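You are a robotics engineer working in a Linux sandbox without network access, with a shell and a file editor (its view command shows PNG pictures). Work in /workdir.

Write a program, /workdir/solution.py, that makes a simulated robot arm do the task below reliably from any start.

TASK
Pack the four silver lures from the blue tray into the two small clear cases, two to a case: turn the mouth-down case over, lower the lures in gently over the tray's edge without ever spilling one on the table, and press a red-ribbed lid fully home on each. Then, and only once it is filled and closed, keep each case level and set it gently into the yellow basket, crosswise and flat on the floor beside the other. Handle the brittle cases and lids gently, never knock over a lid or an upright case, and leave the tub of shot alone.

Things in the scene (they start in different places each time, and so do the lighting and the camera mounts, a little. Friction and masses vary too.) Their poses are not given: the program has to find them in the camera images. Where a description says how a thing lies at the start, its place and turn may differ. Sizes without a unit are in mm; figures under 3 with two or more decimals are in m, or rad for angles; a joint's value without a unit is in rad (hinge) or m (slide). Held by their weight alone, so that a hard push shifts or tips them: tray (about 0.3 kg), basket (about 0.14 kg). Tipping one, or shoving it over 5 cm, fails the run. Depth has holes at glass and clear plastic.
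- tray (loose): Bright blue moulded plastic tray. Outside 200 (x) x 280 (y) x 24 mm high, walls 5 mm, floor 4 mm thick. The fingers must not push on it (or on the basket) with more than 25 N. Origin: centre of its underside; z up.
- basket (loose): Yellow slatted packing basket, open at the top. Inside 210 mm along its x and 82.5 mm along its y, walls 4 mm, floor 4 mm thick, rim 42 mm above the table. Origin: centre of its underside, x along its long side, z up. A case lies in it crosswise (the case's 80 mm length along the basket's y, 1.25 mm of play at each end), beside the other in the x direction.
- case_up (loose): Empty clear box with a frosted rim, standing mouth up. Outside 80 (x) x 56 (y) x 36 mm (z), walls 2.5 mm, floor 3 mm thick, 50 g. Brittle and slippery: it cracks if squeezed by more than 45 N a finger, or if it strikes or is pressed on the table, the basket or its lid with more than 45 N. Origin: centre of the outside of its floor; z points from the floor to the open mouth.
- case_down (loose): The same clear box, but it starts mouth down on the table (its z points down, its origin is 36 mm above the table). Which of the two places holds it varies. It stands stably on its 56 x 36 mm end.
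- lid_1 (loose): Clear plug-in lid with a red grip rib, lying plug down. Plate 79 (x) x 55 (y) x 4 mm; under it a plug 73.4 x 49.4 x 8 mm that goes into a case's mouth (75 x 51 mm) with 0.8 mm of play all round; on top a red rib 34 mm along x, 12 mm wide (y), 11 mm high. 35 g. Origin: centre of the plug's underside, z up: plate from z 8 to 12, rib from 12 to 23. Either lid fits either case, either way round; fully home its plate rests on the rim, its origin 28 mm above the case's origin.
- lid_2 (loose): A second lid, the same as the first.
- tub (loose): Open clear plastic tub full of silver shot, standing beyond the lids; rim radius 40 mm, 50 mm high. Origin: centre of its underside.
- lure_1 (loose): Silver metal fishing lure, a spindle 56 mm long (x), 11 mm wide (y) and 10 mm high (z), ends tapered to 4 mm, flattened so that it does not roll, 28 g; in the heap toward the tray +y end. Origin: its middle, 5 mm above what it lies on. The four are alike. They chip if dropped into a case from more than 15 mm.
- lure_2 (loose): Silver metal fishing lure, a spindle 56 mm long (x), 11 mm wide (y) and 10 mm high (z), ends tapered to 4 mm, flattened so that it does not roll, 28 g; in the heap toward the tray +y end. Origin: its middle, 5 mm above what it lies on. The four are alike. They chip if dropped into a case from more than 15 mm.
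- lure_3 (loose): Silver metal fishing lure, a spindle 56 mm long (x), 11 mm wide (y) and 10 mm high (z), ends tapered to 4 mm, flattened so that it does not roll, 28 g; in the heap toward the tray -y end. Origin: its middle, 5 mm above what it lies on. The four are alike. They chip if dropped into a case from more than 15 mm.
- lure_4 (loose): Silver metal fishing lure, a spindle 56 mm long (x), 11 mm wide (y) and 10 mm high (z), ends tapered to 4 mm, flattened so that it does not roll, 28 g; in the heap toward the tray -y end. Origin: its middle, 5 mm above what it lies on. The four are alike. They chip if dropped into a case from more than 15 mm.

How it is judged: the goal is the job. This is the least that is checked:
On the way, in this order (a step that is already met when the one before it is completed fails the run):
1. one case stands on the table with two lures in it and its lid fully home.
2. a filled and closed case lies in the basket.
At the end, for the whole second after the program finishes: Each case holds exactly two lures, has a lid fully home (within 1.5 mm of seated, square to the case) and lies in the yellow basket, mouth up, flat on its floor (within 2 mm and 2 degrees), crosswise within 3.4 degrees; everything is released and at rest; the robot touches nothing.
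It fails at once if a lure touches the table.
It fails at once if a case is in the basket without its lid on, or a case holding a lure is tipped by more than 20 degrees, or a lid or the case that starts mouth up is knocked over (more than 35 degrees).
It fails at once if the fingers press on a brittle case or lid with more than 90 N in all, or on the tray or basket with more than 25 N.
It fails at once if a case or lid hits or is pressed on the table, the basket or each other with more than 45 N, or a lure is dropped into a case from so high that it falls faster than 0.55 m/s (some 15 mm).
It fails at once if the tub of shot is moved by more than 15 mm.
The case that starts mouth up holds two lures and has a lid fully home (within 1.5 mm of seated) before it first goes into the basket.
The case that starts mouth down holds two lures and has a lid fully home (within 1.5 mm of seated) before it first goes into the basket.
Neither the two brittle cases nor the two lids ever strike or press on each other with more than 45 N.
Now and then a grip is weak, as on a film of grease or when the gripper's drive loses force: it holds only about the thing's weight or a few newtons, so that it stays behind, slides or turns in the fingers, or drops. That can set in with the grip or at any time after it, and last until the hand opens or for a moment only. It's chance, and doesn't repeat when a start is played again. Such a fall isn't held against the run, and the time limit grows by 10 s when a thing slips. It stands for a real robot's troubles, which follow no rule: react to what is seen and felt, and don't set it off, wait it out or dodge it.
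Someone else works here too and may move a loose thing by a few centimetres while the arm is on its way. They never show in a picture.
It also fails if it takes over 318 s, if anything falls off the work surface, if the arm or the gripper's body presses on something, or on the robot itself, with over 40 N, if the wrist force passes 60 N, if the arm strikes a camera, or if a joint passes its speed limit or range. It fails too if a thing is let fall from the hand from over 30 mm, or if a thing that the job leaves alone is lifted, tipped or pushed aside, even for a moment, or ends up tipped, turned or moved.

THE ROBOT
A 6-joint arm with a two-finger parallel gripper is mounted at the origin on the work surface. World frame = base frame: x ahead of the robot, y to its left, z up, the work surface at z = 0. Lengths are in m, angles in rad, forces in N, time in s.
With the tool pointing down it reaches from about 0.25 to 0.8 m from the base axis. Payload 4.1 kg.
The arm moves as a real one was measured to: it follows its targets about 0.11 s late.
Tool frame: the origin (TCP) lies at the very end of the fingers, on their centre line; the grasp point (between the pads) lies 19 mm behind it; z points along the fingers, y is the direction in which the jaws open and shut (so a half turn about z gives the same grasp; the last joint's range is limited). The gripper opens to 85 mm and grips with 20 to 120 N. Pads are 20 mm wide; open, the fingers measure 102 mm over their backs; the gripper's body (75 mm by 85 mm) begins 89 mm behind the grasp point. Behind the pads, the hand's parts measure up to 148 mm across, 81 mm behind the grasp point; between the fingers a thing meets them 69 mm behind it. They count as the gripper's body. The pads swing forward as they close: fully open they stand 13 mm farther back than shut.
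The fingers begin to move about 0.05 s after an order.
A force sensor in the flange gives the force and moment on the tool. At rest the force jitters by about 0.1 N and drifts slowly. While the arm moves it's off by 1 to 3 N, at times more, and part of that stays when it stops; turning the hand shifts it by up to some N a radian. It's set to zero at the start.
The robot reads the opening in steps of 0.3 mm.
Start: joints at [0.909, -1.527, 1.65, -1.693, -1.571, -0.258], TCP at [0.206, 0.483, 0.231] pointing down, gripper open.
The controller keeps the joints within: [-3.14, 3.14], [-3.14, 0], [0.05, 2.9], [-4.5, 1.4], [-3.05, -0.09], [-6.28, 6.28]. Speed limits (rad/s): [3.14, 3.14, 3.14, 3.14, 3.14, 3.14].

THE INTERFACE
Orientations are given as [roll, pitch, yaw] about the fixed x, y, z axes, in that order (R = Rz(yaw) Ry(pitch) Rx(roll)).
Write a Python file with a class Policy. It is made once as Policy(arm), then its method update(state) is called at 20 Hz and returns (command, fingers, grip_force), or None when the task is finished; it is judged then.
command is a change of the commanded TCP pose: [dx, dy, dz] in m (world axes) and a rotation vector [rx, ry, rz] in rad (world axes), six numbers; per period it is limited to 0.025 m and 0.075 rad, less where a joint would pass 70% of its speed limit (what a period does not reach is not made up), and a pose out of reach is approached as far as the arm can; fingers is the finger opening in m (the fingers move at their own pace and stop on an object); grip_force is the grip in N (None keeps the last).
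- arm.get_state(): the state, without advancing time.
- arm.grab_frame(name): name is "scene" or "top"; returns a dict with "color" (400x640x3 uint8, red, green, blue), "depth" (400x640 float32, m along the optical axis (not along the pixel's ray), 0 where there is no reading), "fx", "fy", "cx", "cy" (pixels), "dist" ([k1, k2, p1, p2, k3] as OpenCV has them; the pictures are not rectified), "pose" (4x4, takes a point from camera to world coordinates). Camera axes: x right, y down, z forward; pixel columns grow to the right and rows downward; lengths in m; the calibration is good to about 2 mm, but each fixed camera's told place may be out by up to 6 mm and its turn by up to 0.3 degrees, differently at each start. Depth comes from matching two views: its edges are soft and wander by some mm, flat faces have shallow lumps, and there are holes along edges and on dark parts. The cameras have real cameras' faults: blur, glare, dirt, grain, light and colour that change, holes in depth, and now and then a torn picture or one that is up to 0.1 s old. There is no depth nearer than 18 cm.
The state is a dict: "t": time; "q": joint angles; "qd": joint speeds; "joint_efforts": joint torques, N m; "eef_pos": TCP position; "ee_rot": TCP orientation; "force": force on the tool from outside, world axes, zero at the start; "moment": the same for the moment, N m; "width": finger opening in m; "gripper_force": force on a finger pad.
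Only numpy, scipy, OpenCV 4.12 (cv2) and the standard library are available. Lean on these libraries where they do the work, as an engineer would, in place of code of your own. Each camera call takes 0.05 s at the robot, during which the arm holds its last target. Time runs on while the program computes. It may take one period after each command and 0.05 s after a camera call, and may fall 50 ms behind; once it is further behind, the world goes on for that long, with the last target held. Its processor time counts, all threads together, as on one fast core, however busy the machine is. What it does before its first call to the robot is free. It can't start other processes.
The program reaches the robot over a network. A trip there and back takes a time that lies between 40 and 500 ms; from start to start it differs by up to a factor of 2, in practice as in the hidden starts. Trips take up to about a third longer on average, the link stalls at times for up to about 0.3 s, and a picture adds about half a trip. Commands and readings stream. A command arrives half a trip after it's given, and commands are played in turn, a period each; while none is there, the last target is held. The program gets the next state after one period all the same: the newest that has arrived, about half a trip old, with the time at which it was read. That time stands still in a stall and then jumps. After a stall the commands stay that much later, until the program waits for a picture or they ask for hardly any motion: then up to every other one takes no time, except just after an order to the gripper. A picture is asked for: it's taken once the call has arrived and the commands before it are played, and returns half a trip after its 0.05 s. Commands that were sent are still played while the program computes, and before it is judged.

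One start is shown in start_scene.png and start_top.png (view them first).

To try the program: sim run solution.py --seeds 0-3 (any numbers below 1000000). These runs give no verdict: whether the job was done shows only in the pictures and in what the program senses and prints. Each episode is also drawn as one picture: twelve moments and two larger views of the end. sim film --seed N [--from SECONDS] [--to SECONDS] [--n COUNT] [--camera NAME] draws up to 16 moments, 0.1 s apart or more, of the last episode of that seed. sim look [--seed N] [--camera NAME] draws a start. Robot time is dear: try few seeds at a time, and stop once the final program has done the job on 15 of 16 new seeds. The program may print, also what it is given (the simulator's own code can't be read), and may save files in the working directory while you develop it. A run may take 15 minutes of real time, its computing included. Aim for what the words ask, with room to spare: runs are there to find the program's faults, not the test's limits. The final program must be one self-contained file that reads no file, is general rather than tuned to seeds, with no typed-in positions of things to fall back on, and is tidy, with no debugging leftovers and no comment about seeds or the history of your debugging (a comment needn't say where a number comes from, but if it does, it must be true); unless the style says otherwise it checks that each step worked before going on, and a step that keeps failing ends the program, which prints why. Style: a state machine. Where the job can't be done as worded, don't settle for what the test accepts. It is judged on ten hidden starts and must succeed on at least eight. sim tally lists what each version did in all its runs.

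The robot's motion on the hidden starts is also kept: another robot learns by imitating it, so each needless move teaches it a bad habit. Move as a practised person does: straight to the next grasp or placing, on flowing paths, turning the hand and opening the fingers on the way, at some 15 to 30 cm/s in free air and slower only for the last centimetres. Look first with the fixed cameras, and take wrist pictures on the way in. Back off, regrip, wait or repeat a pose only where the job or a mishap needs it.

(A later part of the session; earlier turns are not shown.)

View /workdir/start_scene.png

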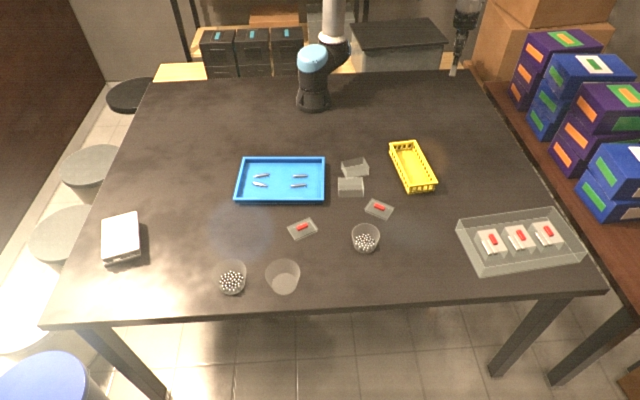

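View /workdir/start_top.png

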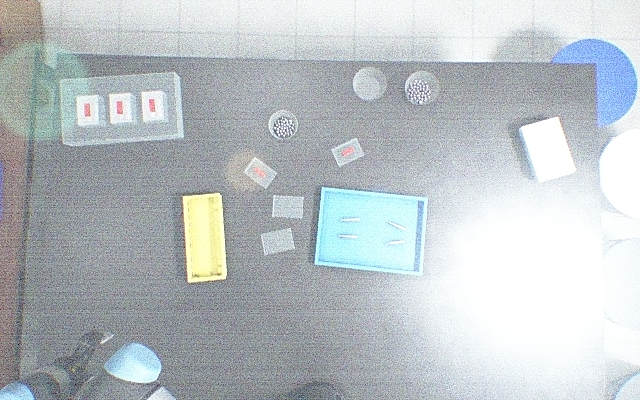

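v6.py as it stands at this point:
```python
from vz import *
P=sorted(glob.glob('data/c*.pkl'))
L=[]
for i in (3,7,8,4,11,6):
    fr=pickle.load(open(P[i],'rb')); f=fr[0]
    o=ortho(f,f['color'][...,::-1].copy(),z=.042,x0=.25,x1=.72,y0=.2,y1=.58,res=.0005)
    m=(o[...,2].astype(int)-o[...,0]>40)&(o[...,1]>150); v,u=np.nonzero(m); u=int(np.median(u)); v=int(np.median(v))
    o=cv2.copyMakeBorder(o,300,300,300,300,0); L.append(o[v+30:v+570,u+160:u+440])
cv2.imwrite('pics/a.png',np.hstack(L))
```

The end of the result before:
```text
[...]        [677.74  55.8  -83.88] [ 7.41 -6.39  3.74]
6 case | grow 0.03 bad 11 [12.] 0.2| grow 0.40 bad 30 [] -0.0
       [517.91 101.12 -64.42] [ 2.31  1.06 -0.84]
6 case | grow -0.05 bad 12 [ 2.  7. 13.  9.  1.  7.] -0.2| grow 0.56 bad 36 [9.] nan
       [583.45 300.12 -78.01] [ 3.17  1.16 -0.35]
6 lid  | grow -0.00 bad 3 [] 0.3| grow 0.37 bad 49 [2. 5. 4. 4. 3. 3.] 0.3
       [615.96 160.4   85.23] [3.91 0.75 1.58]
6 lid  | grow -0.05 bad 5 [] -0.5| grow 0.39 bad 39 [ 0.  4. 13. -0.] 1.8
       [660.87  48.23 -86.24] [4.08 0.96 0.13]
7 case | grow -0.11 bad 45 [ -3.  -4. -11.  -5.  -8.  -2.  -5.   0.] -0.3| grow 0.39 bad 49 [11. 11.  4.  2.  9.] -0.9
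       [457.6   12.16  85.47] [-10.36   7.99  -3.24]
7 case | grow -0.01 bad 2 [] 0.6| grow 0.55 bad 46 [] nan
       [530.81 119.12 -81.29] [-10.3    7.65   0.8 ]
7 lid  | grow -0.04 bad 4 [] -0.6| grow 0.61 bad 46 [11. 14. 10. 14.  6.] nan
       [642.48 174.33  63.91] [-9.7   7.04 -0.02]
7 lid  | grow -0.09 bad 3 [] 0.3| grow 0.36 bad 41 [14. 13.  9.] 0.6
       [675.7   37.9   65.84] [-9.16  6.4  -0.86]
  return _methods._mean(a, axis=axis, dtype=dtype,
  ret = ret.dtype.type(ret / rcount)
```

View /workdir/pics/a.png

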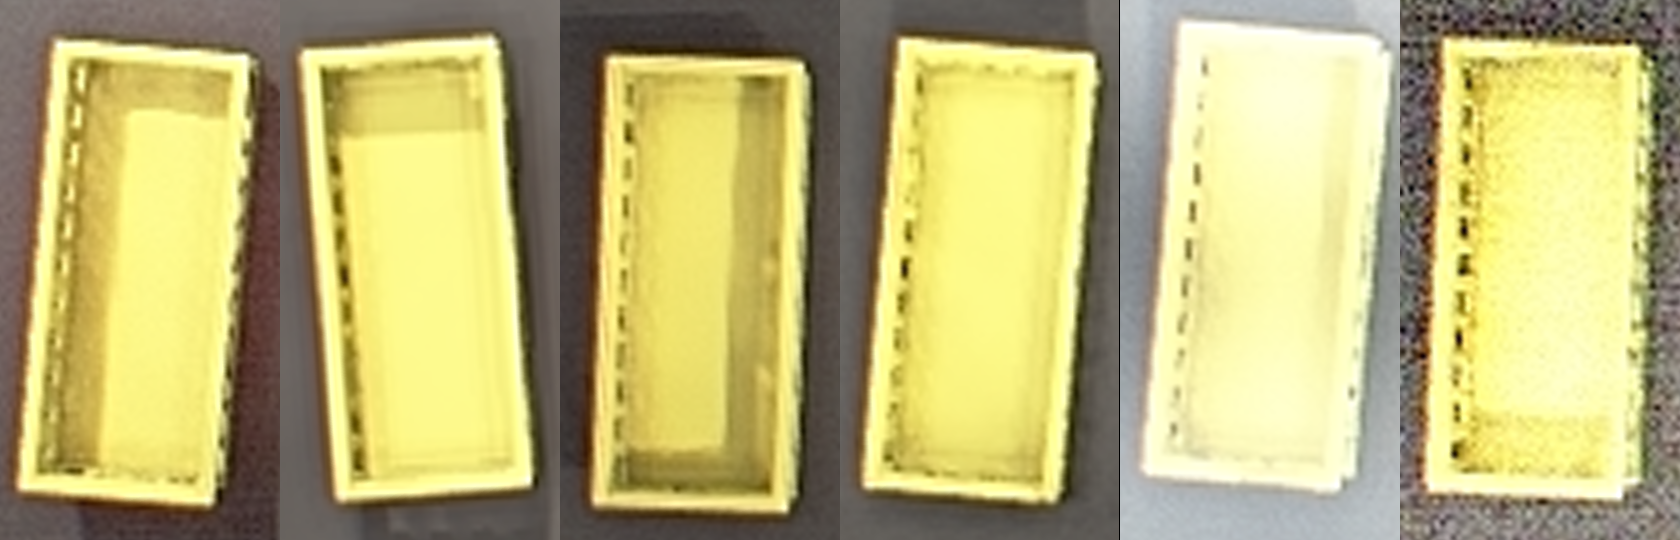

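```bash
cd /workdir; mkdir -p src; cat > src/a_head.py <<'E'
"""Pack four lures into two clear cases, close them and set them into the basket.

A state machine.  The top camera measures: clear things by the outline of the hole they leave in
its depth picture, tray and basket by their rims, lures by colour.  The scene camera tells which
case is mouth down and, just before the hand goes down, whether the target is still in place.
The case that the robot turns over and sets down tells how far the top camera is out.  Every
landing is felt with the force sensor.

Lengths are in m.  A pose on the table is (x, y, yaw); a hand pose is (x, y, z, yaw, lean).
"""
from collections import Counter, deque
from dataclasses import dataclass, field

import cv2
import numpy as np
from scipy.ndimage import convolve1d, map_coordinates
from scipy.optimize import least_squares
from scipy.spatial.transform import Rotation
from scipy.special import expit

cv2.setNumThreads(1)

# Sizes of the things.
CASE_L, CASE_W, CASE_H, CASE_FLOOR = 0.080, 0.056, 0.036, 0.003
PLUG_H, PLATE_TOP, RIB_TOP, RIB_W = 0.008, 0.012, 0.023, 0.012
LID_SEAT = CASE_H - PLUG_H
LURE_L, LURE_W, LURE_H = 0.056, 0.011, 0.010
TRAY_SIZE, TRAY_FLOOR, TRAY_RIM_W = (0.200, 0.280, 0.024), 0.004, 0.005
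BASKET_SIZE, BASKET_FLOOR, BASKET_RIM_W = (0.226, 0.0985, 0.042), 0.004, 0.008
TUB_H = 0.050

# The part of the table that is searched: what the arm can reach.
FIELD_CENTRE, FIELD_HALF = np.array([0.55, 0.0]), np.array([0.33, 0.62])

E
cat > src/b_geom.py <<'E'

# ---------------------------------------------------------------------------------- geometry

def box(length, width, top, bottom=0.0):
    """The corners of a box that is centred on the z axis."""
    return np.array([[i * length / 2, j * width / 2, z]
                     for i in (-1, 1) for j in (-1, 1) for z in (bottom, top)])


def axes(yaw):
    """Rows: the unit vectors along and across a heading."""
    c, s = np.cos(yaw), np.sin(yaw)
    return np.array([[c, s], [-s, c]])


def placed(points, pose):
    """Points given in a thing's frame, in the world."""
    return np.c_[points[:, :2] @ axes(pose[2]) + pose[:2], points[:, 2:]]


def local(xy, pose):
    """World positions in a thing's frame."""
    return (xy - pose[:2]) @ axes(pose[2]).T


def nearest_yaw(yaw, reference):
    """Of the headings that differ from yaw by half turns, the one nearest to the reference."""
    return reference + (yaw - reference + np.pi / 2) % np.pi - np.pi / 2


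def distance(a, b):
    return float(np.linalg.norm(a[:2] - b[:2]))


def outline_distance(corners, points):
    """Signed distance of 2D points from the convex outline of the corners, negative inside."""
    hull = corners[cv2.convexHull(corners.astype(np.float32), returnPoints=False)[:, 0]]
    edges = np.roll(hull, -1, axis=0) - hull
    normals = edges[:, ::-1] * [1, -1] / np.linalg.norm(edges, axis=1)[:, None]
    return (points @ normals.T - (hull * normals).sum(axis=1)).max(axis=1)


def lid_shape(z=0.0):
    return np.vstack([box(0.079, 0.055, z + PLATE_TOP, z + PLUG_H),
                      box(0.0734, 0.0494, z + PLUG_H, z)])


# A case by the way it lies.  Its heading is the direction in which the hand rolls it.
CASE_SIZES = {"flat": (CASE_L, CASE_W, CASE_H), "on end": (CASE_H, CASE_W, CASE_L),
              "on side": (CASE_L, CASE_H, CASE_W)}


@dataclass(eq=False)
class Thing:
    pose: np.ndarray
    size: tuple
    z: float = 0.0              # height of what it rests on


# -------------------------------------------------------------------------------- perception

class Patch:
    """A picture resampled as a plan of a level plane: rows along x, columns along y."""

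    def __init__(self, view, centre, half, z, step):
        self.view, self.z, self.step = view, z, step
        counts = np.ceil(np.broadcast_to(half, 2) / step).astype(int)
        self.origin = np.asarray(centre[:2]) - counts * step
        rows, columns = 2 * counts + 1
        to_camera = view.rotation.T @ np.c_[[0, step, 0], [step, 0, 0],
                                            np.r_[self.origin, z] - view.eye]
        self.maps = cv2.initUndistortRectifyMap(view.matrix, view.distortion, None,
                                                np.linalg.inv(to_camera), (columns, rows),
                                                cv2.CV_32FC1)
        j, i = np.meshgrid(np.arange(columns), np.arange(rows))
        self.plane_depth = to_camera[2, 0] * j + to_camera[2, 1] * i + to_camera[2, 2]
        self.xy = self.origin + step * np.dstack([i, j])

    def sample(self, image, interpolation=cv2.INTER_LINEAR):
        return cv2.remap(image, *self.maps, interpolation)

    def heights(self):
        """Height of what is seen, NaN where there is no depth."""
        depth = self.sample(self.view.depth, cv2.INTER_NEAREST)
        eye = self.view.eye[2]
        return np.where(depth > 0, eye - (eye - self.z) * depth / self.plane_depth, np.nan)

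    def visible(self):
        return self.sample(self.view.visible, cv2.INTER_NEAREST)

    def match(self, image, template, radius, yaws):
        """Best response to a template at every cell, and the yaw that gives it."""
        n = int(np.ceil(radius / self.step))
        offsets = self.step * (np.dstack(np.mgrid[-n:n + 1, -n:n + 1]).reshape(-1, 2))
        responses = np.array([
            cv2.filter2D(image.astype(np.float32), -1,
                         template(offsets, yaw).reshape(2 * n + 1, -1).astype(np.float32),
                         borderType=cv2.BORDER_CONSTANT) for yaw in yaws])
        return responses.max(axis=0), np.asarray(yaws)[responses.argmax(axis=0)]

    def peak(self, response, yaw):
        cell = np.unravel_index(response.argmax(), response.shape)
        return np.r_[self.xy[cell], yaw[cell]], float(response[cell])


def contrast(plus, minus):
    """A template that gives the mean over one region less the mean over another."""
    return plus / plus.sum() - minus / minus.sum()


class View:
    """One picture, its camera moved by a known shift, with the robot masked out."""

    def __init__(self, frame, shift, hand_parts):
        self.matrix = np.array([[frame["fx"], 0, frame["cx"]], [0, frame["fy"], frame["cy"]],
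                                [0, 0, 1]])
        self.distortion = np.asarray(frame["dist"], float)
        self.rotation = np.array(frame["pose"])[:3, :3]
        self.eye = np.array(frame["pose"])[:3, 3] + np.r_[shift, 0]
        self.rvec = cv2.Rodrigues(self.rotation.T)[0]
        self.colour = frame["color"]
        self.depth = frame["depth"]
        self.holes = (self.depth == 0).astype(np.float32)
        table = np.nanmedian(Patch(self, FIELD_CENTRE, FIELD_HALF, 0.0, 0.02).heights())
        self.depth = self.depth * np.float32(self.eye[2] / (self.eye[2] - table))
        self.visible = self.unhidden(hand_parts)

    def project(self, points):
        return cv2.projectPoints(points - self.eye, self.rvec, np.zeros(3), self.matrix,
                                 self.distortion)[0][:, 0]

    def unhidden(self, hand_parts):
        """1 where neither the arm (anything high) nor the hand is in the way."""
        rows, columns = self.depth.shape
        slope = (self.rotation[2] @ np.linalg.inv(self.matrix)).astype(np.float32)
        v, u = np.ogrid[:rows, :columns]
        height = self.eye[2] + self.depth * (slope[0] * u + slope[1] * v + slope[2])
        high = ((height > 0.12) & (self.depth > 0)).astype(np.uint8)
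        hidden = cv2.morphologyEx(high, cv2.MORPH_CLOSE, np.ones((15, 15), np.uint8))
        for part in hand_parts:
            cv2.fillConvexPoly(hidden, cv2.convexHull(np.int32(self.project(part).round())), 1)
        return 1 - cv2.dilate(hidden, np.ones((5, 5), np.uint8)).astype(np.float32)

    def share_visible(self, pose, size):
        """How much of a thing's top, and a little around it, is in sight."""
        patch = Patch(self, pose, np.hypot(*size[:2]) / 2, size[2], 0.005)
        near = (abs(local(patch.xy, pose)) < np.array(size[:2]) / 2 + 0.004).all(axis=2)
        return float(patch.visible()[near].mean())

    # Clear things: the outlines of their holes in the depth picture.

    def hole_blobs(self):
        """(pose, length, width) of every sizeable hole."""
        patch = Patch(self, FIELD_CENTRE, FIELD_HALF, 0.02, 0.002)
        mask = (patch.sample(self.holes * self.visible) > 0.5).astype(np.uint8)
        mask = cv2.morphologyEx(mask, cv2.MORPH_OPEN, np.ones((3, 3), np.uint8))
        blobs = []
        for contour in cv2.findContours(mask, cv2.RETR_EXTERNAL, cv2.CHAIN_APPROX_SIMPLE)[0]:
            if cv2.contourArea(contour) * patch.step ** 2 > 0.0012:
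                points = patch.origin + patch.step * contour[:, 0, ::-1]
                centre, (length, width), angle = cv2.minAreaRect(points.astype(np.float32))
                yaw = np.radians(angle) + (np.pi / 2 if width > length else 0)
                blobs.append((np.r_[centre, yaw], max(length, width), min(length, width)))
        return blobs

    def search_outline(self, shape, guess, reach, turn):
        """Coarse pose of a clear shape within reach and turn of a guess."""
        def template(offsets, yaw):
            corners = placed(shape, np.r_[guess[:2], yaw])
            scale = self.eye[2] / (self.eye[2] - corners[:, 2:])
            shadow = self.eye[:2] + (corners[:, :2] - self.eye[:2]) * scale - guess[:2]
            d = outline_distance(shadow, offsets)
            return contrast((d < 0) & (d > -0.012), (d > 0) & (d < 0.012))

        radius = 0.065 + 1.1 * shape[:, 2].max()
        patch = Patch(self, guess, reach + radius, 0.0, 0.003)
        evidence = patch.sample((self.holes - 0.5) * self.visible)
        yaws = guess[2] + np.linspace(-turn, turn, 1 + 2 * int(turn / 0.12))
        response, yaw = patch.match(evidence, template, radius, yaws)
        response[np.linalg.norm(patch.xy - guess[:2], axis=2) > reach] = -1
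        return patch.peak(response, yaw)

    def fit_outline(self, shape, pose, ragged=False):
        """Fine pose of a clear shape, and the share of pixels near its outline that disagree.

        A frosted rim gives some depth, so that its outline is ragged on the inside."""
        for softness in (1.0, 0.4, 0.15):
            corners = self.project(placed(shape, pose))
            low = np.maximum(corners.min(axis=0).astype(int) - 4, 0)
            high = np.minimum(corners.max(axis=0).astype(int) + 5, self.depth.shape[::-1])
            pixels = np.mgrid[low[0]:high[0], low[1]:high[1]].reshape(2, -1).T
            pixels = pixels[(abs(outline_distance(corners, pixels)) < 1.6 + softness)
                            & (self.visible[pixels[:, 1], pixels[:, 0]] > 0)]
            if len(pixels) < 30:
                return pose, 1.0
            hole = self.holes[pixels[:, 1], pixels[:, 0]]
            weight = np.where(hole > 0, 1.0, 0.5 if ragged and softness < 1 else 1.0)

            def misfit(p):
                d = outline_distance(self.project(placed(shape, p)), pixels)
                return weight * (expit(-d / softness) - hole)

            pose = least_squares(misfit, pose, x_scale=[0.001, 0.001, 0.02], ftol=1e-3,
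                                 max_nfev=8).x
        inside = outline_distance(self.project(placed(shape, pose)), pixels) < 0
        return pose, float(np.mean(inside != hole))

    def solid_area(self, pose, length, width, z):
        """Area with depth inside a rectangle: the opaque things in or on a clear one."""
        patch = Patch(self, pose, length / 2 + width / 2, z, 0.001)
        inside = (abs(local(patch.xy, pose)) < [length / 2, width / 2]).all(axis=2)
        return float((1 - patch.sample(self.holes))[inside].sum()) * patch.step ** 2

    def mouth_up_sign(self, pose):
        """Positive if a flat case looks mouth up from the side: its floor is its brightest part."""
        patch = Patch(self, pose, 0.1, 0.0, 0.002)
        pixels = np.dstack(patch.maps).reshape(-1, 2)
        low, high = (outline_distance(self.project(placed(box(CASE_L, CASE_W, z, z)[::2], pose)),
                                      pixels) for z in (0.0, CASE_H))
        green = patch.sample(self.colour[..., 1]).ravel().astype(float)
        base, top = green[(low < -1) & (high > 1)], green[(high < -1) & (low > 1)]
        return float(np.median(base) - np.median(top))

    # Tray and basket: their rims.

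    def search_rim(self, size, rim_width, centre, reach, yaws, step):
        """Pose of a rectangular rim in the depth picture, and how high it stands out."""
        def template(offsets, yaw):
            d = (abs(offsets @ axes(yaw).T) - (np.array(size[:2]) - rim_width) / 2).max(axis=1)
            return contrast(np.exp(-(d / 0.006) ** 2), (abs(abs(d) - 0.02) < 0.006) * 1.0)

        radius = np.hypot(*size[:2]) / 2 + 0.03
        patch = Patch(self, centre, reach, size[2], step)
        heights = np.clip(np.nan_to_num(patch.heights()), -0.005, size[2]) * patch.visible()
        return patch.peak(*patch.match(heights, template, radius, yaws))

    def fit_basket(self, pose):
        """Refine the basket's pose on the colour edges of its rim that face away from the camera,
        where the rim stands against the table."""
        half = np.array(BASKET_SIZE[:2]) / 2
        green = self.colour[..., 1].astype(np.float32)
        side = -np.sign(local(self.eye[:2], pose)[1])
        along = np.linspace(-0.9, 0.9, 60) * half[0]
        across = np.arange(-0.008, 0.0081, 0.0005)
        for _ in range(2):
            a, b = np.meshgrid(along, side * (half[1] + across), indexing="ij")
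            points = placed(np.c_[a.ravel(), b.ravel(), np.full(a.size, BASKET_SIZE[2])], pose)
            at = self.project(points)[:, ::-1].T
            profiles = map_coordinates(green, at, order=1).reshape(a.shape)
            seen = map_coordinates(self.visible, at, order=0).reshape(a.shape).all(axis=1)
            if seen.mean() < 0.7:
                return None
            drop = -np.gradient(cv2.GaussianBlur(profiles, (0, 0), 2.0), axis=1)[seen]
            top = np.maximum(drop - 0.5 * drop.max(axis=1, keepdims=True), 0) + 1e-9
            edge = top @ across / top.sum(axis=1)
            slope, offset = least_squares(lambda p: p[0] * along[seen] + p[1] - edge, [0, 0],
                                          loss="soft_l1", f_scale=0.0005, gtol=1e-12).x
            pose = pose + side * np.r_[offset * axes(pose[2])[1], slope]
        return pose

    # Lures: slim spots that differ in colour from what they lie on.

    def lure_response(self, centre, half, z, yaws):
        def template(offsets, yaw):
            a, b = abs(offsets @ axes(yaw).T).T
            d = np.hypot(a / (LURE_L / 2), b / (LURE_W / 2))
            return contrast(d < 1, (d > 1) & (np.hypot(a / 0.040, b / 0.017) < 1))

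        patch = Patch(self, centre, half, z + LURE_H / 2, 0.002)
        colour = cv2.GaussianBlur(patch.sample(self.colour), (0, 0), 0.8)
        change = colour.astype(np.float32) - cv2.medianBlur(colour, 21)
        tint = abs(change[..., 0] - change[..., 2])
        evidence = (tint + 0.3 * abs(change).max(axis=2)) * patch.visible()
        return patch, *patch.match(evidence, template, 0.04, yaws)

    def find_lures(self, centre, half, z, allowed, count):
        """The strongest lure-like spots where allowed(xy) holds, as (pose, strength)."""
        patch, response, yaw = self.lure_response(centre, half, z, np.arange(18) * np.pi / 18)
        response[~allowed(patch.xy)] = 0
        found = []
        for _ in range(count):
            pose, strength = patch.peak(response, yaw)
            found.append((pose, strength))
            response[(abs(local(patch.xy, pose)) < [0.045, 0.014]).all(axis=2)] = 0
        return found

E
cat > t1.py <<'E'
import pickle,glob,time
exec(open('src/a_head.py').read()+open('src/b_geom.py').read())
np.set_printoptions(linewidth=250,precision=1,suppress=True)
S=np.array([1e3,1e3,57.3])
for i,p in enumerate(sorted(glob.glob('data/c*.pkl'))):
    fr=pickle.load(open(p,'rb')); t=time.time()
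    top=View(fr[0],np.zeros(2),[]); sc=View(fr[1],np.zeros(2),[]); t1=time.time()
    print('==',i); off=[]
    for pose,l,w in top.hole_blobs():
        if not(.075<l<.1 and .05<w<.072): continue
        a=top.solid_area(pose,.04,.02,.02); lid=a>2e-4
        sh=lid_shape() if lid else box(CASE_L,CASE_W,CASE_H)
        t2=time.time();q,bad=top.fit_outline(sh,pose);t3=time.time(); qr,_=top.fit_outline(sh,pose,True)
        t4=time.time();s,sc_=sc.search_outline(sh,q,.025,0);t5=time.time(); s,b2=sc.fit_outline(sh,s); off.append(s[:2]-q[:2])
        print('lid ' if lid else 'case',q*S,'%.3f'%bad,(qr-q)*S,(s-q)*S,'%.2f %.2f'%(sc_,b2),'' if lid else sc.mouth_up_sign(s), '%.0f %.0f ms'%((t3-t2)*1e3,(t5-t4)*1e3))
    off=np.median(off,0); sc=View(fr[1],-off,[])
    t2=time.time()
    tr,h=top.search_rim(TRAY_SIZE,TRAY_RIM_W,FIELD_CENTRE,FIELD_HALF,np.arange(36)*np.pi/36,.006)
    b,h2=top.search_rim(BASKET_SIZE,BASKET_RIM_W,FIELD_CENTRE,FIELD_HALF,np.arange(36)*np.pi/36,.006)
    t3=time.time(); print('tray',tr*S,'%.3f'%h,'basket',b*S,'%.3f'%h2,'%.0f ms view %.0f'%((t3-t2)*1e3,(t1-t)*500))
    o=[]
    for f in fr[0:6:2]:
        v=View(f,np.zeros(2),[])
        b1,_=v.search_rim(BASKET_SIZE,BASKET_RIM_W,b,.16,b[2]+np.arange(-3,4)*.02,.002); b2=v.fit_basket(b1); o+=[b1*S,b2*S]
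    print('   ',*o, sc.search_rim(BASKET_SIZE,BASKET_RIM_W,b,.2,[b2[2]],.003))
    for v in(top,sc):
        t2=time.time()
        L=v.find_lures(tr,.17,TRAY_FLOOR,lambda xy:(abs(local(xy,tr))<[.075,.11]).all(axis=2),5)
        print('   ',*['%s %.0f'%(a*S,s) for a,s in sorted(L[:4],key=lambda l:l[0][0]+3*l[0][1])+L[4:]],'%.0f ms'%((time.time()-t2)*1e3))
E
OMP_NUM_THREADS=1 python3 t1.py
```

```text
== 0
case [ 872.7 -114.9  110.3] 0.320 [ 0.1 -0.1 -0.6] [-16.9  -9.6  15. ] 0.54 0.31 38.0 19 4 ms
lid  [817.7 142.6 103.3] 0.309 [-0.2 -0.1  0.1] [-29.6 -10.3  13.2] 0.37 0.44  12 2 ms
lid  [702.  114.7 114.3] 0.012 [ 0.  0. -0.] [  9.2 -11.2   0.7] 0.72 0.18  8 4 ms
case [538.  267.2  86.5] 0.036 [0.  0.1 0.1] [  8.3 -11.2   1. ] 0.80 0.15 -52.5 10 4 ms
lid  [540.  137.8 103.8] 0.020 [0. 0. 0.] [  9.6 -12.1   0.4] 0.78 0.16  16 3 ms
case [427.8  52.3 106.9] 0.096 [ 0.1 -0.1  0. ] [  9.7 -12.1  -0.2] 0.78 0.13 50.0 10 4 ms
tray [ 508. -330.  175.] 0.012 basket [412. 390.   0.] 0.020 188 ms view 13
    [412.  390.   -1.1] [412.1 393.3  -1.4] [412.  390.   -1.1] [412.1 393.3  -1.4] [412. 390.   0.] [412.  393.3  -1.4] (array([ 0.4,  0.4, -0. ]), 0.018635515123605728)
    [ 488. -386.   70.] 54 [ 528. -398.   90.] 47 [ 494. -262.   80.] 47 [ 538. -268.   90.] 41 [ 510. -378.  160.] 13 58 ms
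    [ 488. -390.   70.] 56 [ 530. -398.  100.] 57 [ 496. -260.   70.] 54 [ 540. -268.   90.] 63 [ 516. -246.    0.] 17 54 ms
== 1
lid  [799.   62.9  97.8] 0.306 [-0.3 -0.4 -0.8] [-38.4   3.8   5.7] 0.19 0.41  9 3 ms
lid  [679.6 -54.7 104.1] 0.015 [ 0. -0. -0.] [-14.9   0.1   0.8] 0.79 0.18  12 4 ms
case [632.5  73.4  75.7] 0.058 [-0.  0.  0.] [-14.8   0.3  -1.1] 0.79 0.16 33.0 13 4 ms
lid  [530.2 185.1  65.8] 0.006 [-0.  -0.   0.1] [-17.8   1.3  -0.8] 0.76 0.15  12 2 ms
case [450.5  49.7  76.6] 0.019 [ 0. -0. -0.] [-17.5   0.2  -2.6] 0.73 0.20 -60.0 7 5 ms
tray [ 472. -264.  160.] 0.011 basket [562. 342.   5.] 0.019 191 ms view 4
    [560.  340.    2.7] [559.9 342.8   2.8] [558.  340.    2.7] [557.9 342.9   2.9] [560.  340.    2.7] [559.9 342.8   2.8] (array([0.6, 0.3, 0. ]), 0.01758439466357231)
    [ 432. -316.   70.] 52 [ 476. -326.   80.] 52 [ 516. -206.   60.] 61 [ 474. -184.   80.] 58 [ 538. -196.    0.] 11 60 ms
    [ 434. -314.   70.] 50 [ 478. -322.   70.] 59 [ 516. -208.   60.] 57 [ 472. -186.   80.] 63 [ 490. -330.  140.] 18 53 ms
== 2
lid  [769.9 115.7 107.7] 0.330 [-0.1  0.5  2.2] [-35.3   4.8  14.5] 0.26 0.42  12 3 ms
lid  [651.9  57.8  66.1] 0.012 [0. 0. 0.] [-8.   4.6 -0.2] 0.73 0.15  12 3 ms
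lid  [ 593.4 -100.6   81.2] 0.000 [-0. -0.  0.] [-6.4  6.5 -0.1] 0.80 0.12  8 2 ms
case [519.7 204.   78.1] 0.069 [ 0.1 -0.  -0.1] [-6.4  4.3  0.7] 0.78 0.14 79.0 9 3 ms
case [481.9  27.3  99.2] 0.028 [ 0. -0.  0.] [-6.2  5.7  0.8] 0.78 0.17 -90.0 6 3 ms
tray [ 544. -312.  160.] 0.012 basket [550. 456. 175.] 0.020 131 ms view 4
    [552. 456. 175.] [552.3 459.8 173.9] [552. 456. 175.] [552.3 459.7 173.9] [552. 456. 175.] [552.3 459.9 174. ] (array([0.6, 0.5, 3. ]), 0.0183723047375679)
    [ 504. -366.   70.] 60 [ 544. -378.   90.] 66 [ 578. -266.   80.] 62 [ 546. -244.   60.] 58 [ 558. -356.   40.] 14 40 ms
    [ 544. -374.   80.] 68 [ 506. -358.   70.] 61 [ 578. -262.   80.] 69 [ 546. -242.   60.] 57 [ 556. -388.  140.] 18 36 ms
== 3
lid  [815.2  89.5 106.1] 0.315 [-0.  -0.   0.1] [-34.6   3.4   0.3] 0.33 0.40  13 3 ms
lid  [698.2  35.9  82.9] 0.015 [ 0. -0. -0.] [0.7 3.7 0.8] 0.72 0.23  13 3 ms
lid  [574.8 236.5 105.6] 0.009 [0. 0. 0.] [ 1.6  1.8 -0.4] 0.76 0.12  9 3 ms
case [534.1  50.3 118.4] 0.014 [0. 0. 0.] [1.  2.6 1.3] 0.68 0.20 -63.0 10 3 ms
case [423.7  99.8  97.6] 0.061 [0. 0. 0.] [ 4.5  3.1 -1. ] 0.73 0.16 70.0 9 4 ms
tray [ 484. -324.  175.] 0.012 basket [418. 384. 175.] 0.019 177 ms view 4
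    [418.  382.  173.9] [418.1 382.7 175.4] [418.  382.  173.9] [418.1 382.8 175.4] [420.  380.  173.9] [420.3 382.8 175.4] (array([0.4, 0.4, 3.1]), 0.016308004036545753)
    [ 458. -388.   80.] 58 [ 500. -390.  100.] 57 [ 464. -258.   70.] 60 [ 508. -266.   90.] 61 [ 480. -372.    0.] 15 60 ms
    [ 458. -386.   80.] 40 [ 500. -384.  100.] 56 [ 466. -254.   70.] 40 [ 508. -260.   80.] 51 [ 510. -360.   40.] 15 44 ms
== 4
case [ 875.6 -120.5  105.9] 0.317 [ 0.1 -0.  -0.7] [-32.3  -3.4  25.1] 0.43 0.33 0.0 25 3 ms
lid  [811.8  19.1  97.3] 0.322 [-0.3 -0.1 -1.4] [-39.2  -2.    3.2] 0.27 0.34  7 4 ms
lid  [694.4 114.9  87.5] 0.029 [ 0.1 -0.   0. ] [-9.  -2.7  0.4] 0.79 0.15  11 3 ms
lid  [698.2 -69.8  86.2] 0.024 [ 0.   0.  -0.2] [-8.2 -4.5  0.7] 0.80 0.13  16 3 ms
case [597.4 141.4  61.7] 0.008 [-0. -0.  0.] [-10.9  -3.3  -0.5] 0.77 0.16 -71.0 7 3 ms
case [542.6 -27.8  70.7] 0.094 [0.  0.1 0. ] [-9.  -5.3 -1.3] 0.67 0.24 0.0 10 4 ms
tray [ 526. -288.  165.] 0.011 basket [574. 270. 175.] 0.018 205 ms view 6
    [574. 268. 175.] [574.2 270.5 175.2] [572.  268.  176.2] [572.2 270.6 175.2] [576.  268.  176.2] [576.2 270.3 175.2] (array([0.6, 0.3, 3.1]), 0.020144905894994736)
    [ 484. -344.   70.] 71 [ 526. -358.   80.] 67 [ 562. -234.   90.] 56 [ 522. -220.   70.] 58 [ 542. -214.    0.] 12 45 ms
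    [ 496. -348.   70.] 42 [ 540. -360.   80.] 35 [ 572. -242.   80.] 67 [ 530. -226.   60.] 41 [ 522. -364.   80.] 33 46 ms
== 5
lid  [791.   46.   92.4] 0.288 [-0.3  0.  -0.4] [-34.3  -2.    5.3] 0.36 0.38  17 3 ms
lid  [677.7  55.8  96.2] 0.027 [-0. -0. -0.] [ 1.1 -4.   3.4] 0.64 0.27  16 3 ms
lid  [654.  273.1 117. ] 0.020 [-0. -0. -0.] [-3. -4.  1.] 0.83 0.12  17 4 ms
case [453.7 -61.6 103.2] 0.006 [-0. -0. -0.] [-2.8 -7.1 -0.3] 0.73 0.18 -79.0 13 5 ms
case [430.3 218.1  72.1] 0.024 [-0.  -0.  -0.1] [-3.3 -6.  -1.3] 0.74 0.18 79.0 15 5 ms
tray [ 622. -180.    0.] 0.012 basket [448. 420. 170.] 0.017 153 ms view 6
    [448.  418.  172.3] [448.3 420.5 173.5] [448.  418.  173.5] [448.3 420.5 173.3] [448.  416.  173.5] [448.5 420.4 173.5] (array([0.5, 0.4, 3. ]), 0.017901133745908737)
    [ 600. -246.  100.] 46 [ 644. -250.   90.] 47 [ 602. -120.  100.] 48 [ 640. -116.   90.] 46 [ 622. -128.    0.] 14 47 ms
    [ 602. -254.  100.] 52 [ 646. -256.   90.] 51 [ 600. -118.  100.] 53 [ 638. -114.   90.] 48 [ 652. -132.  140.] 16 46 ms
== 6
lid  [803.5  42.1  96.7] 0.304 [0.  0.2 0.6] [-33.3   3.6   4.7] 0.41 0.37  15 3 ms
lid  [660.9  48.2  93.7] 0.009 [-0.   0.   0.1] [ 4.   1.3 -0.2] 0.80 0.16  15 5 ms
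lid  [616.  160.4  85.1] 0.009 [-0.  -0.   0.1] [3.1 1.4 1.9] 0.71 0.18  26 4 ms
case [583.4 300.1 102.1] 0.024 [ 0. -0. -0.] [3.7 1.2 0. ] 0.79 0.16 37.0 16 5 ms
case [517.9 101.1 115.6] 0.036 [ 0. -0. -0.] [ 2.7  1.3 -0.2] 0.81 0.12 -36.0 12 4 ms
tray [ 514. -252.  175.] 0.012 basket [544. 462.   0.] 0.020 222 ms view 5
    [546.  462.   -1.1] [546.1 465.1  -2.6] [546.  462.   -1.1] [546.1 465.1  -2.5] [548.  464.   -1.1] [548.  465.   -2.6] (array([ 0.6,  0.5, -0. ]), 0.019845476374030113)
    [ 490. -312.  100.] 44 [ 530. -312.   80.] 47 [ 500. -190.   70.] 53 [ 544. -190.   80.] 56 [ 510. -328.    0.] 14 44 ms
    [ 488. -312.  100.] 49 [ 528. -312.   80.] 51 [ 498. -188.   70.] 23 [ 540. -194.   80.] 41 [ 546. -308.   80.] 23 45 ms
== 7
lid  [782.2 124.1 114.4] 0.325 [-0.4 -0.1  0.4] [-38.8   7.8  27.7] 0.23 0.38  14 3 ms
lid  [675.7  37.9  65.8] 0.032 [-0.  -0.1 -0.1] [-9.3  6.5 -1.1] 0.80 0.13  9 3 ms
lid  [642.5 174.3  63.9] 0.012 [0. 0. 0.] [-9.3  7.2 -0.4] 0.75 0.20  10 4 ms
case [530.8 119.1  98.8] 0.000 [-0.  0. -0.] [-10.4   7.6   0.4] 0.75 0.16 -47.0 12 4 ms
case [457.6  12.2  85.5] 0.108 [ 0.1 -0.  -0.1] [-11.2   8.9  -2.6] 0.72 0.16 54.0 11 3 ms
tray [ 610. -180.  175.] 0.011 basket [520. 288.   5.] 0.018 186 ms view 5
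    [518.  290.    3.9] [517.9 292.    4.6] [516.  290.    3.9] [515.9 291.8   4.6] [518. 290.   5.] [517.8 292.    4.6] (array([0.5, 0.3, 0.1]), 0.021915026009082794)
    [ 580. -236.   80.] 63 [ 622. -242.   70.] 59 [ 594. -112.   90.] 73 [ 638. -120.   70.] 63 [ 658. -106.    0.] 15 43 ms
    [ 580. -236.   80.] 55 [ 624. -240.   80.] 55 [ 594. -112.   90.] 93 [ 638. -122.   70.] 51 [608. -90.  40.] 23 43 ms
== 8
lid  [802.9 132.4 112.2] 0.304 [-0.1 -0.  -0.1] [-29.4   3.   15.4] 0.32 0.45  9 3 ms
lid  [680.7 107.2  97.2] 0.003 [0. 0. 0.] [ 7.8  1.4 -0.3] 0.71 0.21  9 3 ms
lid  [584.2 -79.5  70.1] 0.003 [ 0. -0.  0.] [9.  2.4 0.3] 0.79 0.14  13 3 ms
case [517.2  27.   77.4] 0.023 [0. 0. 0.] [9.6 1.9 0.1] 0.77 0.15 -89.0 8 3 ms
case [452.5 133.2  78.2] 0.061 [ 0. -0. -0.] [12.2  1.1 -2.5] 0.79 0.11 82.0 8 4 ms
tray [ 472. -282.  165.] 0.011 basket [496. 324. 175.] 0.019 158 ms view 5
    [498.  324.  177.3] [498.1 325.4 178.1] [496.  324.  177.3] [496.1 325.6 178.2] [496.  326.  177.3] [496.  325.6 178.1] (array([0.5, 0.3, 3.1]), 0.017820023000240326)
    [ 434. -348.   80.] 75 [ 482. -348.   90.] 82 [ 464. -216.   80.] 68 [ 508. -228.   60.] 62 [ 496. -370.  140.] 15 50 ms
    [ 450. -340.   80.] 28 [ 494. -342.   90.] 51 [ 458. -218.   80.] 36 [ 504. -226.   60.] 37 [ 430. -346.   80.] 23 59 ms
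== 9
lid  [748.   79.2 102.8] 0.318 [-0.2 -0.2 -0.3] [-39.5   2.   -2.4] 0.24 0.36  9 3 ms
lid  [677.  174.7 108.8] 0.012 [-0.  0. -0.] [-11.    1.1   0.5] 0.83 0.12  9 3 ms
lid  [661.6 -19.6  82.1] 0.018 [ 0. -0. -0.] [-9.9  1.5 -0.4] 0.78 0.16  13 6 ms
case [579.9 206.9  81.1] 0.050 [-0. -0. -0.] [-9.   0.7  2.1] 0.79 0.14 62.0 10 3 ms
case [441.   79.   91.9] 0.031 [ 0.   0.  -0.1] [-10.1   1.    1. ] 0.74 0.16 -83.0 10 4 ms
tray [ 514. -168.   10.] 0.011 basket [586. 384.   5.] 0.018 160 ms view 4
    [588. 382.   5.] [587.8 384.1   5.6] [586.  380.    3.9] [585.8 383.6   5.6] [586.  382.    3.9] [585.9 383.7   5.6] (array([0.6, 0.4, 0.1]), 0.019289586693048477)
    [ 504. -238.   90.] 32 [ 550. -238.   90.] 34 [ 486. -104.  110.] 34 [ 524. -108.  100.] 36 [ 510. -116.    0.] 9 53 ms
    [ 506. -238.   80.] 47 [ 552. -236.   90.] 55 [ 484. -100.  110.] 69 [ 524. -106.  100.] 63 [496. -88.   0.] 19 50 ms
== 10
lid  [803.4 126.1 111.7] 0.326 [-0.2 -0.2 -0.3] [-32.3   6.   15. ] 0.32 0.44  13 4 ms
lid  [719.6   0.3  73.6] 0.018 [ 0. -0. -0.] [ 2.7  5.2 -0.3] 0.83 0.12  14 2 ms
lid  [631.9 200.9  87.2] 0.015 [0. 0. 0.] [2.1 5.6 0.3] 0.79 0.15  11 4 ms
case [591.9  76.7 105.7] 0.017 [ 0.  0. -0.] [2.  5.6 1.9] 0.79 0.15 -68.0 11 4 ms
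case [454.8 -36.6  66.8] 0.062 [ 0. -0. -0.] [ 3.1  6.2 -0.4] 0.78 0.16 60.0 10 4 ms
tray [ 610. -252.  170.] 0.012 basket [550. 330.   5.] 0.018 175 ms view 5
    [548. 328.   5.] [547.9 329.    4.6] [548.  326.    3.9] [547.8 329.    4.6] [550. 326.   5.] [549.7 329.2   4.6] (array([0.6, 0.3, 0.1]), 0.01917807012796402)
    [ 576. -312.   70.] 41 [ 616. -322.   90.] 32 [ 594. -184.   80.] 55 [ 638. -198.   90.] 44 [ 612. -164.   20.] 11 57 ms
    [ 578. -312.   70.] 51 [ 616. -322.   90.] 49 [ 594. -188.   80.] 60 [ 640. -200.  100.] 50 [ 600. -306.  160.] 16 45 ms
== 11
case [ 873.  -123.6  110.2] 0.333 [ 0.  -0.  -0.3] [-24.2  -2.3  18.4] 0.51 0.34 -10.0 18 4 ms
lid  [806.3 136.4 109.1] 0.313 [-0.3 -0.1  0.2] [-33.5  -5.5  13.9] 0.31 0.45  10 3 ms
lid  [680.5  49.   68.2] 0.021 [-0.  0. -0.] [ 3.  -3.7  1.1] 0.80 0.14  9 3 ms
lid  [576.2  80.2 117.4] 0.009 [-0.  0. -0.] [ 2.2 -4.   0.5] 0.83 0.11  8 3 ms
case [508.1 -61.5  89.4] 0.112 [-0.7 -0.2 -0.4] [ 2.1 -3.4 -1.8] 0.81 0.13 46.0 12 4 ms
case [442.7 277.5 130.9] 0.024 [0. 0. 0.] [ 2.1 -3.7 -0.9] 0.77 0.14 -63.0 11 4 ms
tray [ 472. -348.  165.] 0.011 basket [502. 420. 175.] 0.018 195 ms view 5
    [502.  422.  173.9] [502.5 426.6 175.2] [504. 422. 175.] [504.4 426.8 175.5] [504. 422. 175.] [504.4 427.  175.6] (array([0.5, 0.4, 3.1]), 0.018417932093143463)
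    [ 436. -408.   80.] 10 [ 474. -414.   60.] 31 [ 464. -286.   90.] 18 [ 502. -296.   60.] 39 [ 480. -306.    0.] 7 51 ms
    [ 448. -404.   80.] 44 [ 488. -408.   60.] 26 [ 474. -286.   90.] 55 [ 512. -296.   60.] 41 [ 460. -312.   40.] 18 53 ms
== 12
lid  [779.5 230.9 124.5] 0.301 [-0.1 -0.2 -0.6] [-22.7  -7.4  19.3] 0.34 0.43  13 3 ms
lid  [710.2  45.2  98.2] 0.009 [ 0.   0.  -0.1] [ 5.6 -4.1 -0.5] 0.81 0.15  12 3 ms
lid  [570.  279.4  68.7] 0.014 [ 0. -0.  0.] [ 6.5 -5.7 -0.3] 0.79 0.14  11 3 ms
case [469.5 141.2 114.9] 0.055 [-0.  0. -0.] [ 8.3 -6.   0.2] 0.79 0.16 51.0 12 4 ms
case [368.8 271.6  91.9] 0.005 [ 0.  -0.1 -0. ] [ 8.  -5.5 -0.5] 0.78 0.10 -58.0 15 4 ms
tray [ 604. -186.    0.] 0.011 basket [442. 438. 175.] 0.019 184 ms view 4
    [444. 440. 175.] [444.2 442.8 174.6] [444.  440.  173.9] [444.3 442.8 174.6] [444.  442.  173.9] [444.1 443.  174.6] (array([0.5, 0.4, 3. ]), 0.01772872544825077)
    [ 576. -258.   70.] 49 [ 626. -262.   90.] 46 [ 586. -122.   90.] 58 [ 626. -126.  100.] 56 [ 616. -150.   40.] 13 55 ms
    [ 574. -258.   70.] 99 [ 624. -264.   90.] 90 [ 584. -122.   90.] 81 [ 624. -124.  100.] 69 [ 638. -278.    0.] 24 51 ms
== 13
lid  [768.5 118.2 107.5] 0.319 [-0.2 -0.9 -3.6] [-34.8  -1.2  28.5] 0.24 0.39  19 4 ms
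lid  [625.1 287.3  95.2] 0.009 [-0.   0.   0.1] [-8.9 -5.4 -0.7] 0.82 0.09  17 3 ms
case [610.9  -4.1 106.2] 0.071 [-0.   0.1 -0. ] [-8.8 -3.8  1.2] 0.80 0.14 73.0 11 4 ms
lid  [557.3 101.8  74.4] 0.015 [-0. -0. -0.] [-8.4 -4.2  0.4] 0.77 0.13  10 3 ms
case [445.  213.9  89.7] 0.005 [0. 0. 0.] [-7.9 -3.8  2.1] 0.78 0.16 -92.0 15 4 ms
tray [ 580. -342.  165.] 0.012 basket [496. 444. 175.] 0.020 173 ms view 5
    [498.  442.  173.9] [498.3 444.4 173. ] [498.  442.  172.7] [498.3 444.2 173.2] [500.  440.  172.7] [500.5 444.2 173.2] (array([0.5, 0.4, 3. ]), 0.01678585447371006)
    [ 580. -414.   80.] 63 [ 542. -392.   80.] 59 [ 576. -276.   90.] 59 [ 612. -288.   80.] 58 [ 596. -290.    0.] 14 48 ms
    [ 578. -408.   80.] 78 [ 538. -390.   80.] 79 [ 572. -276.   90.] 72 [ 608. -286.   80.] 77 [ 592. -284.   20.] 21 50 ms
```

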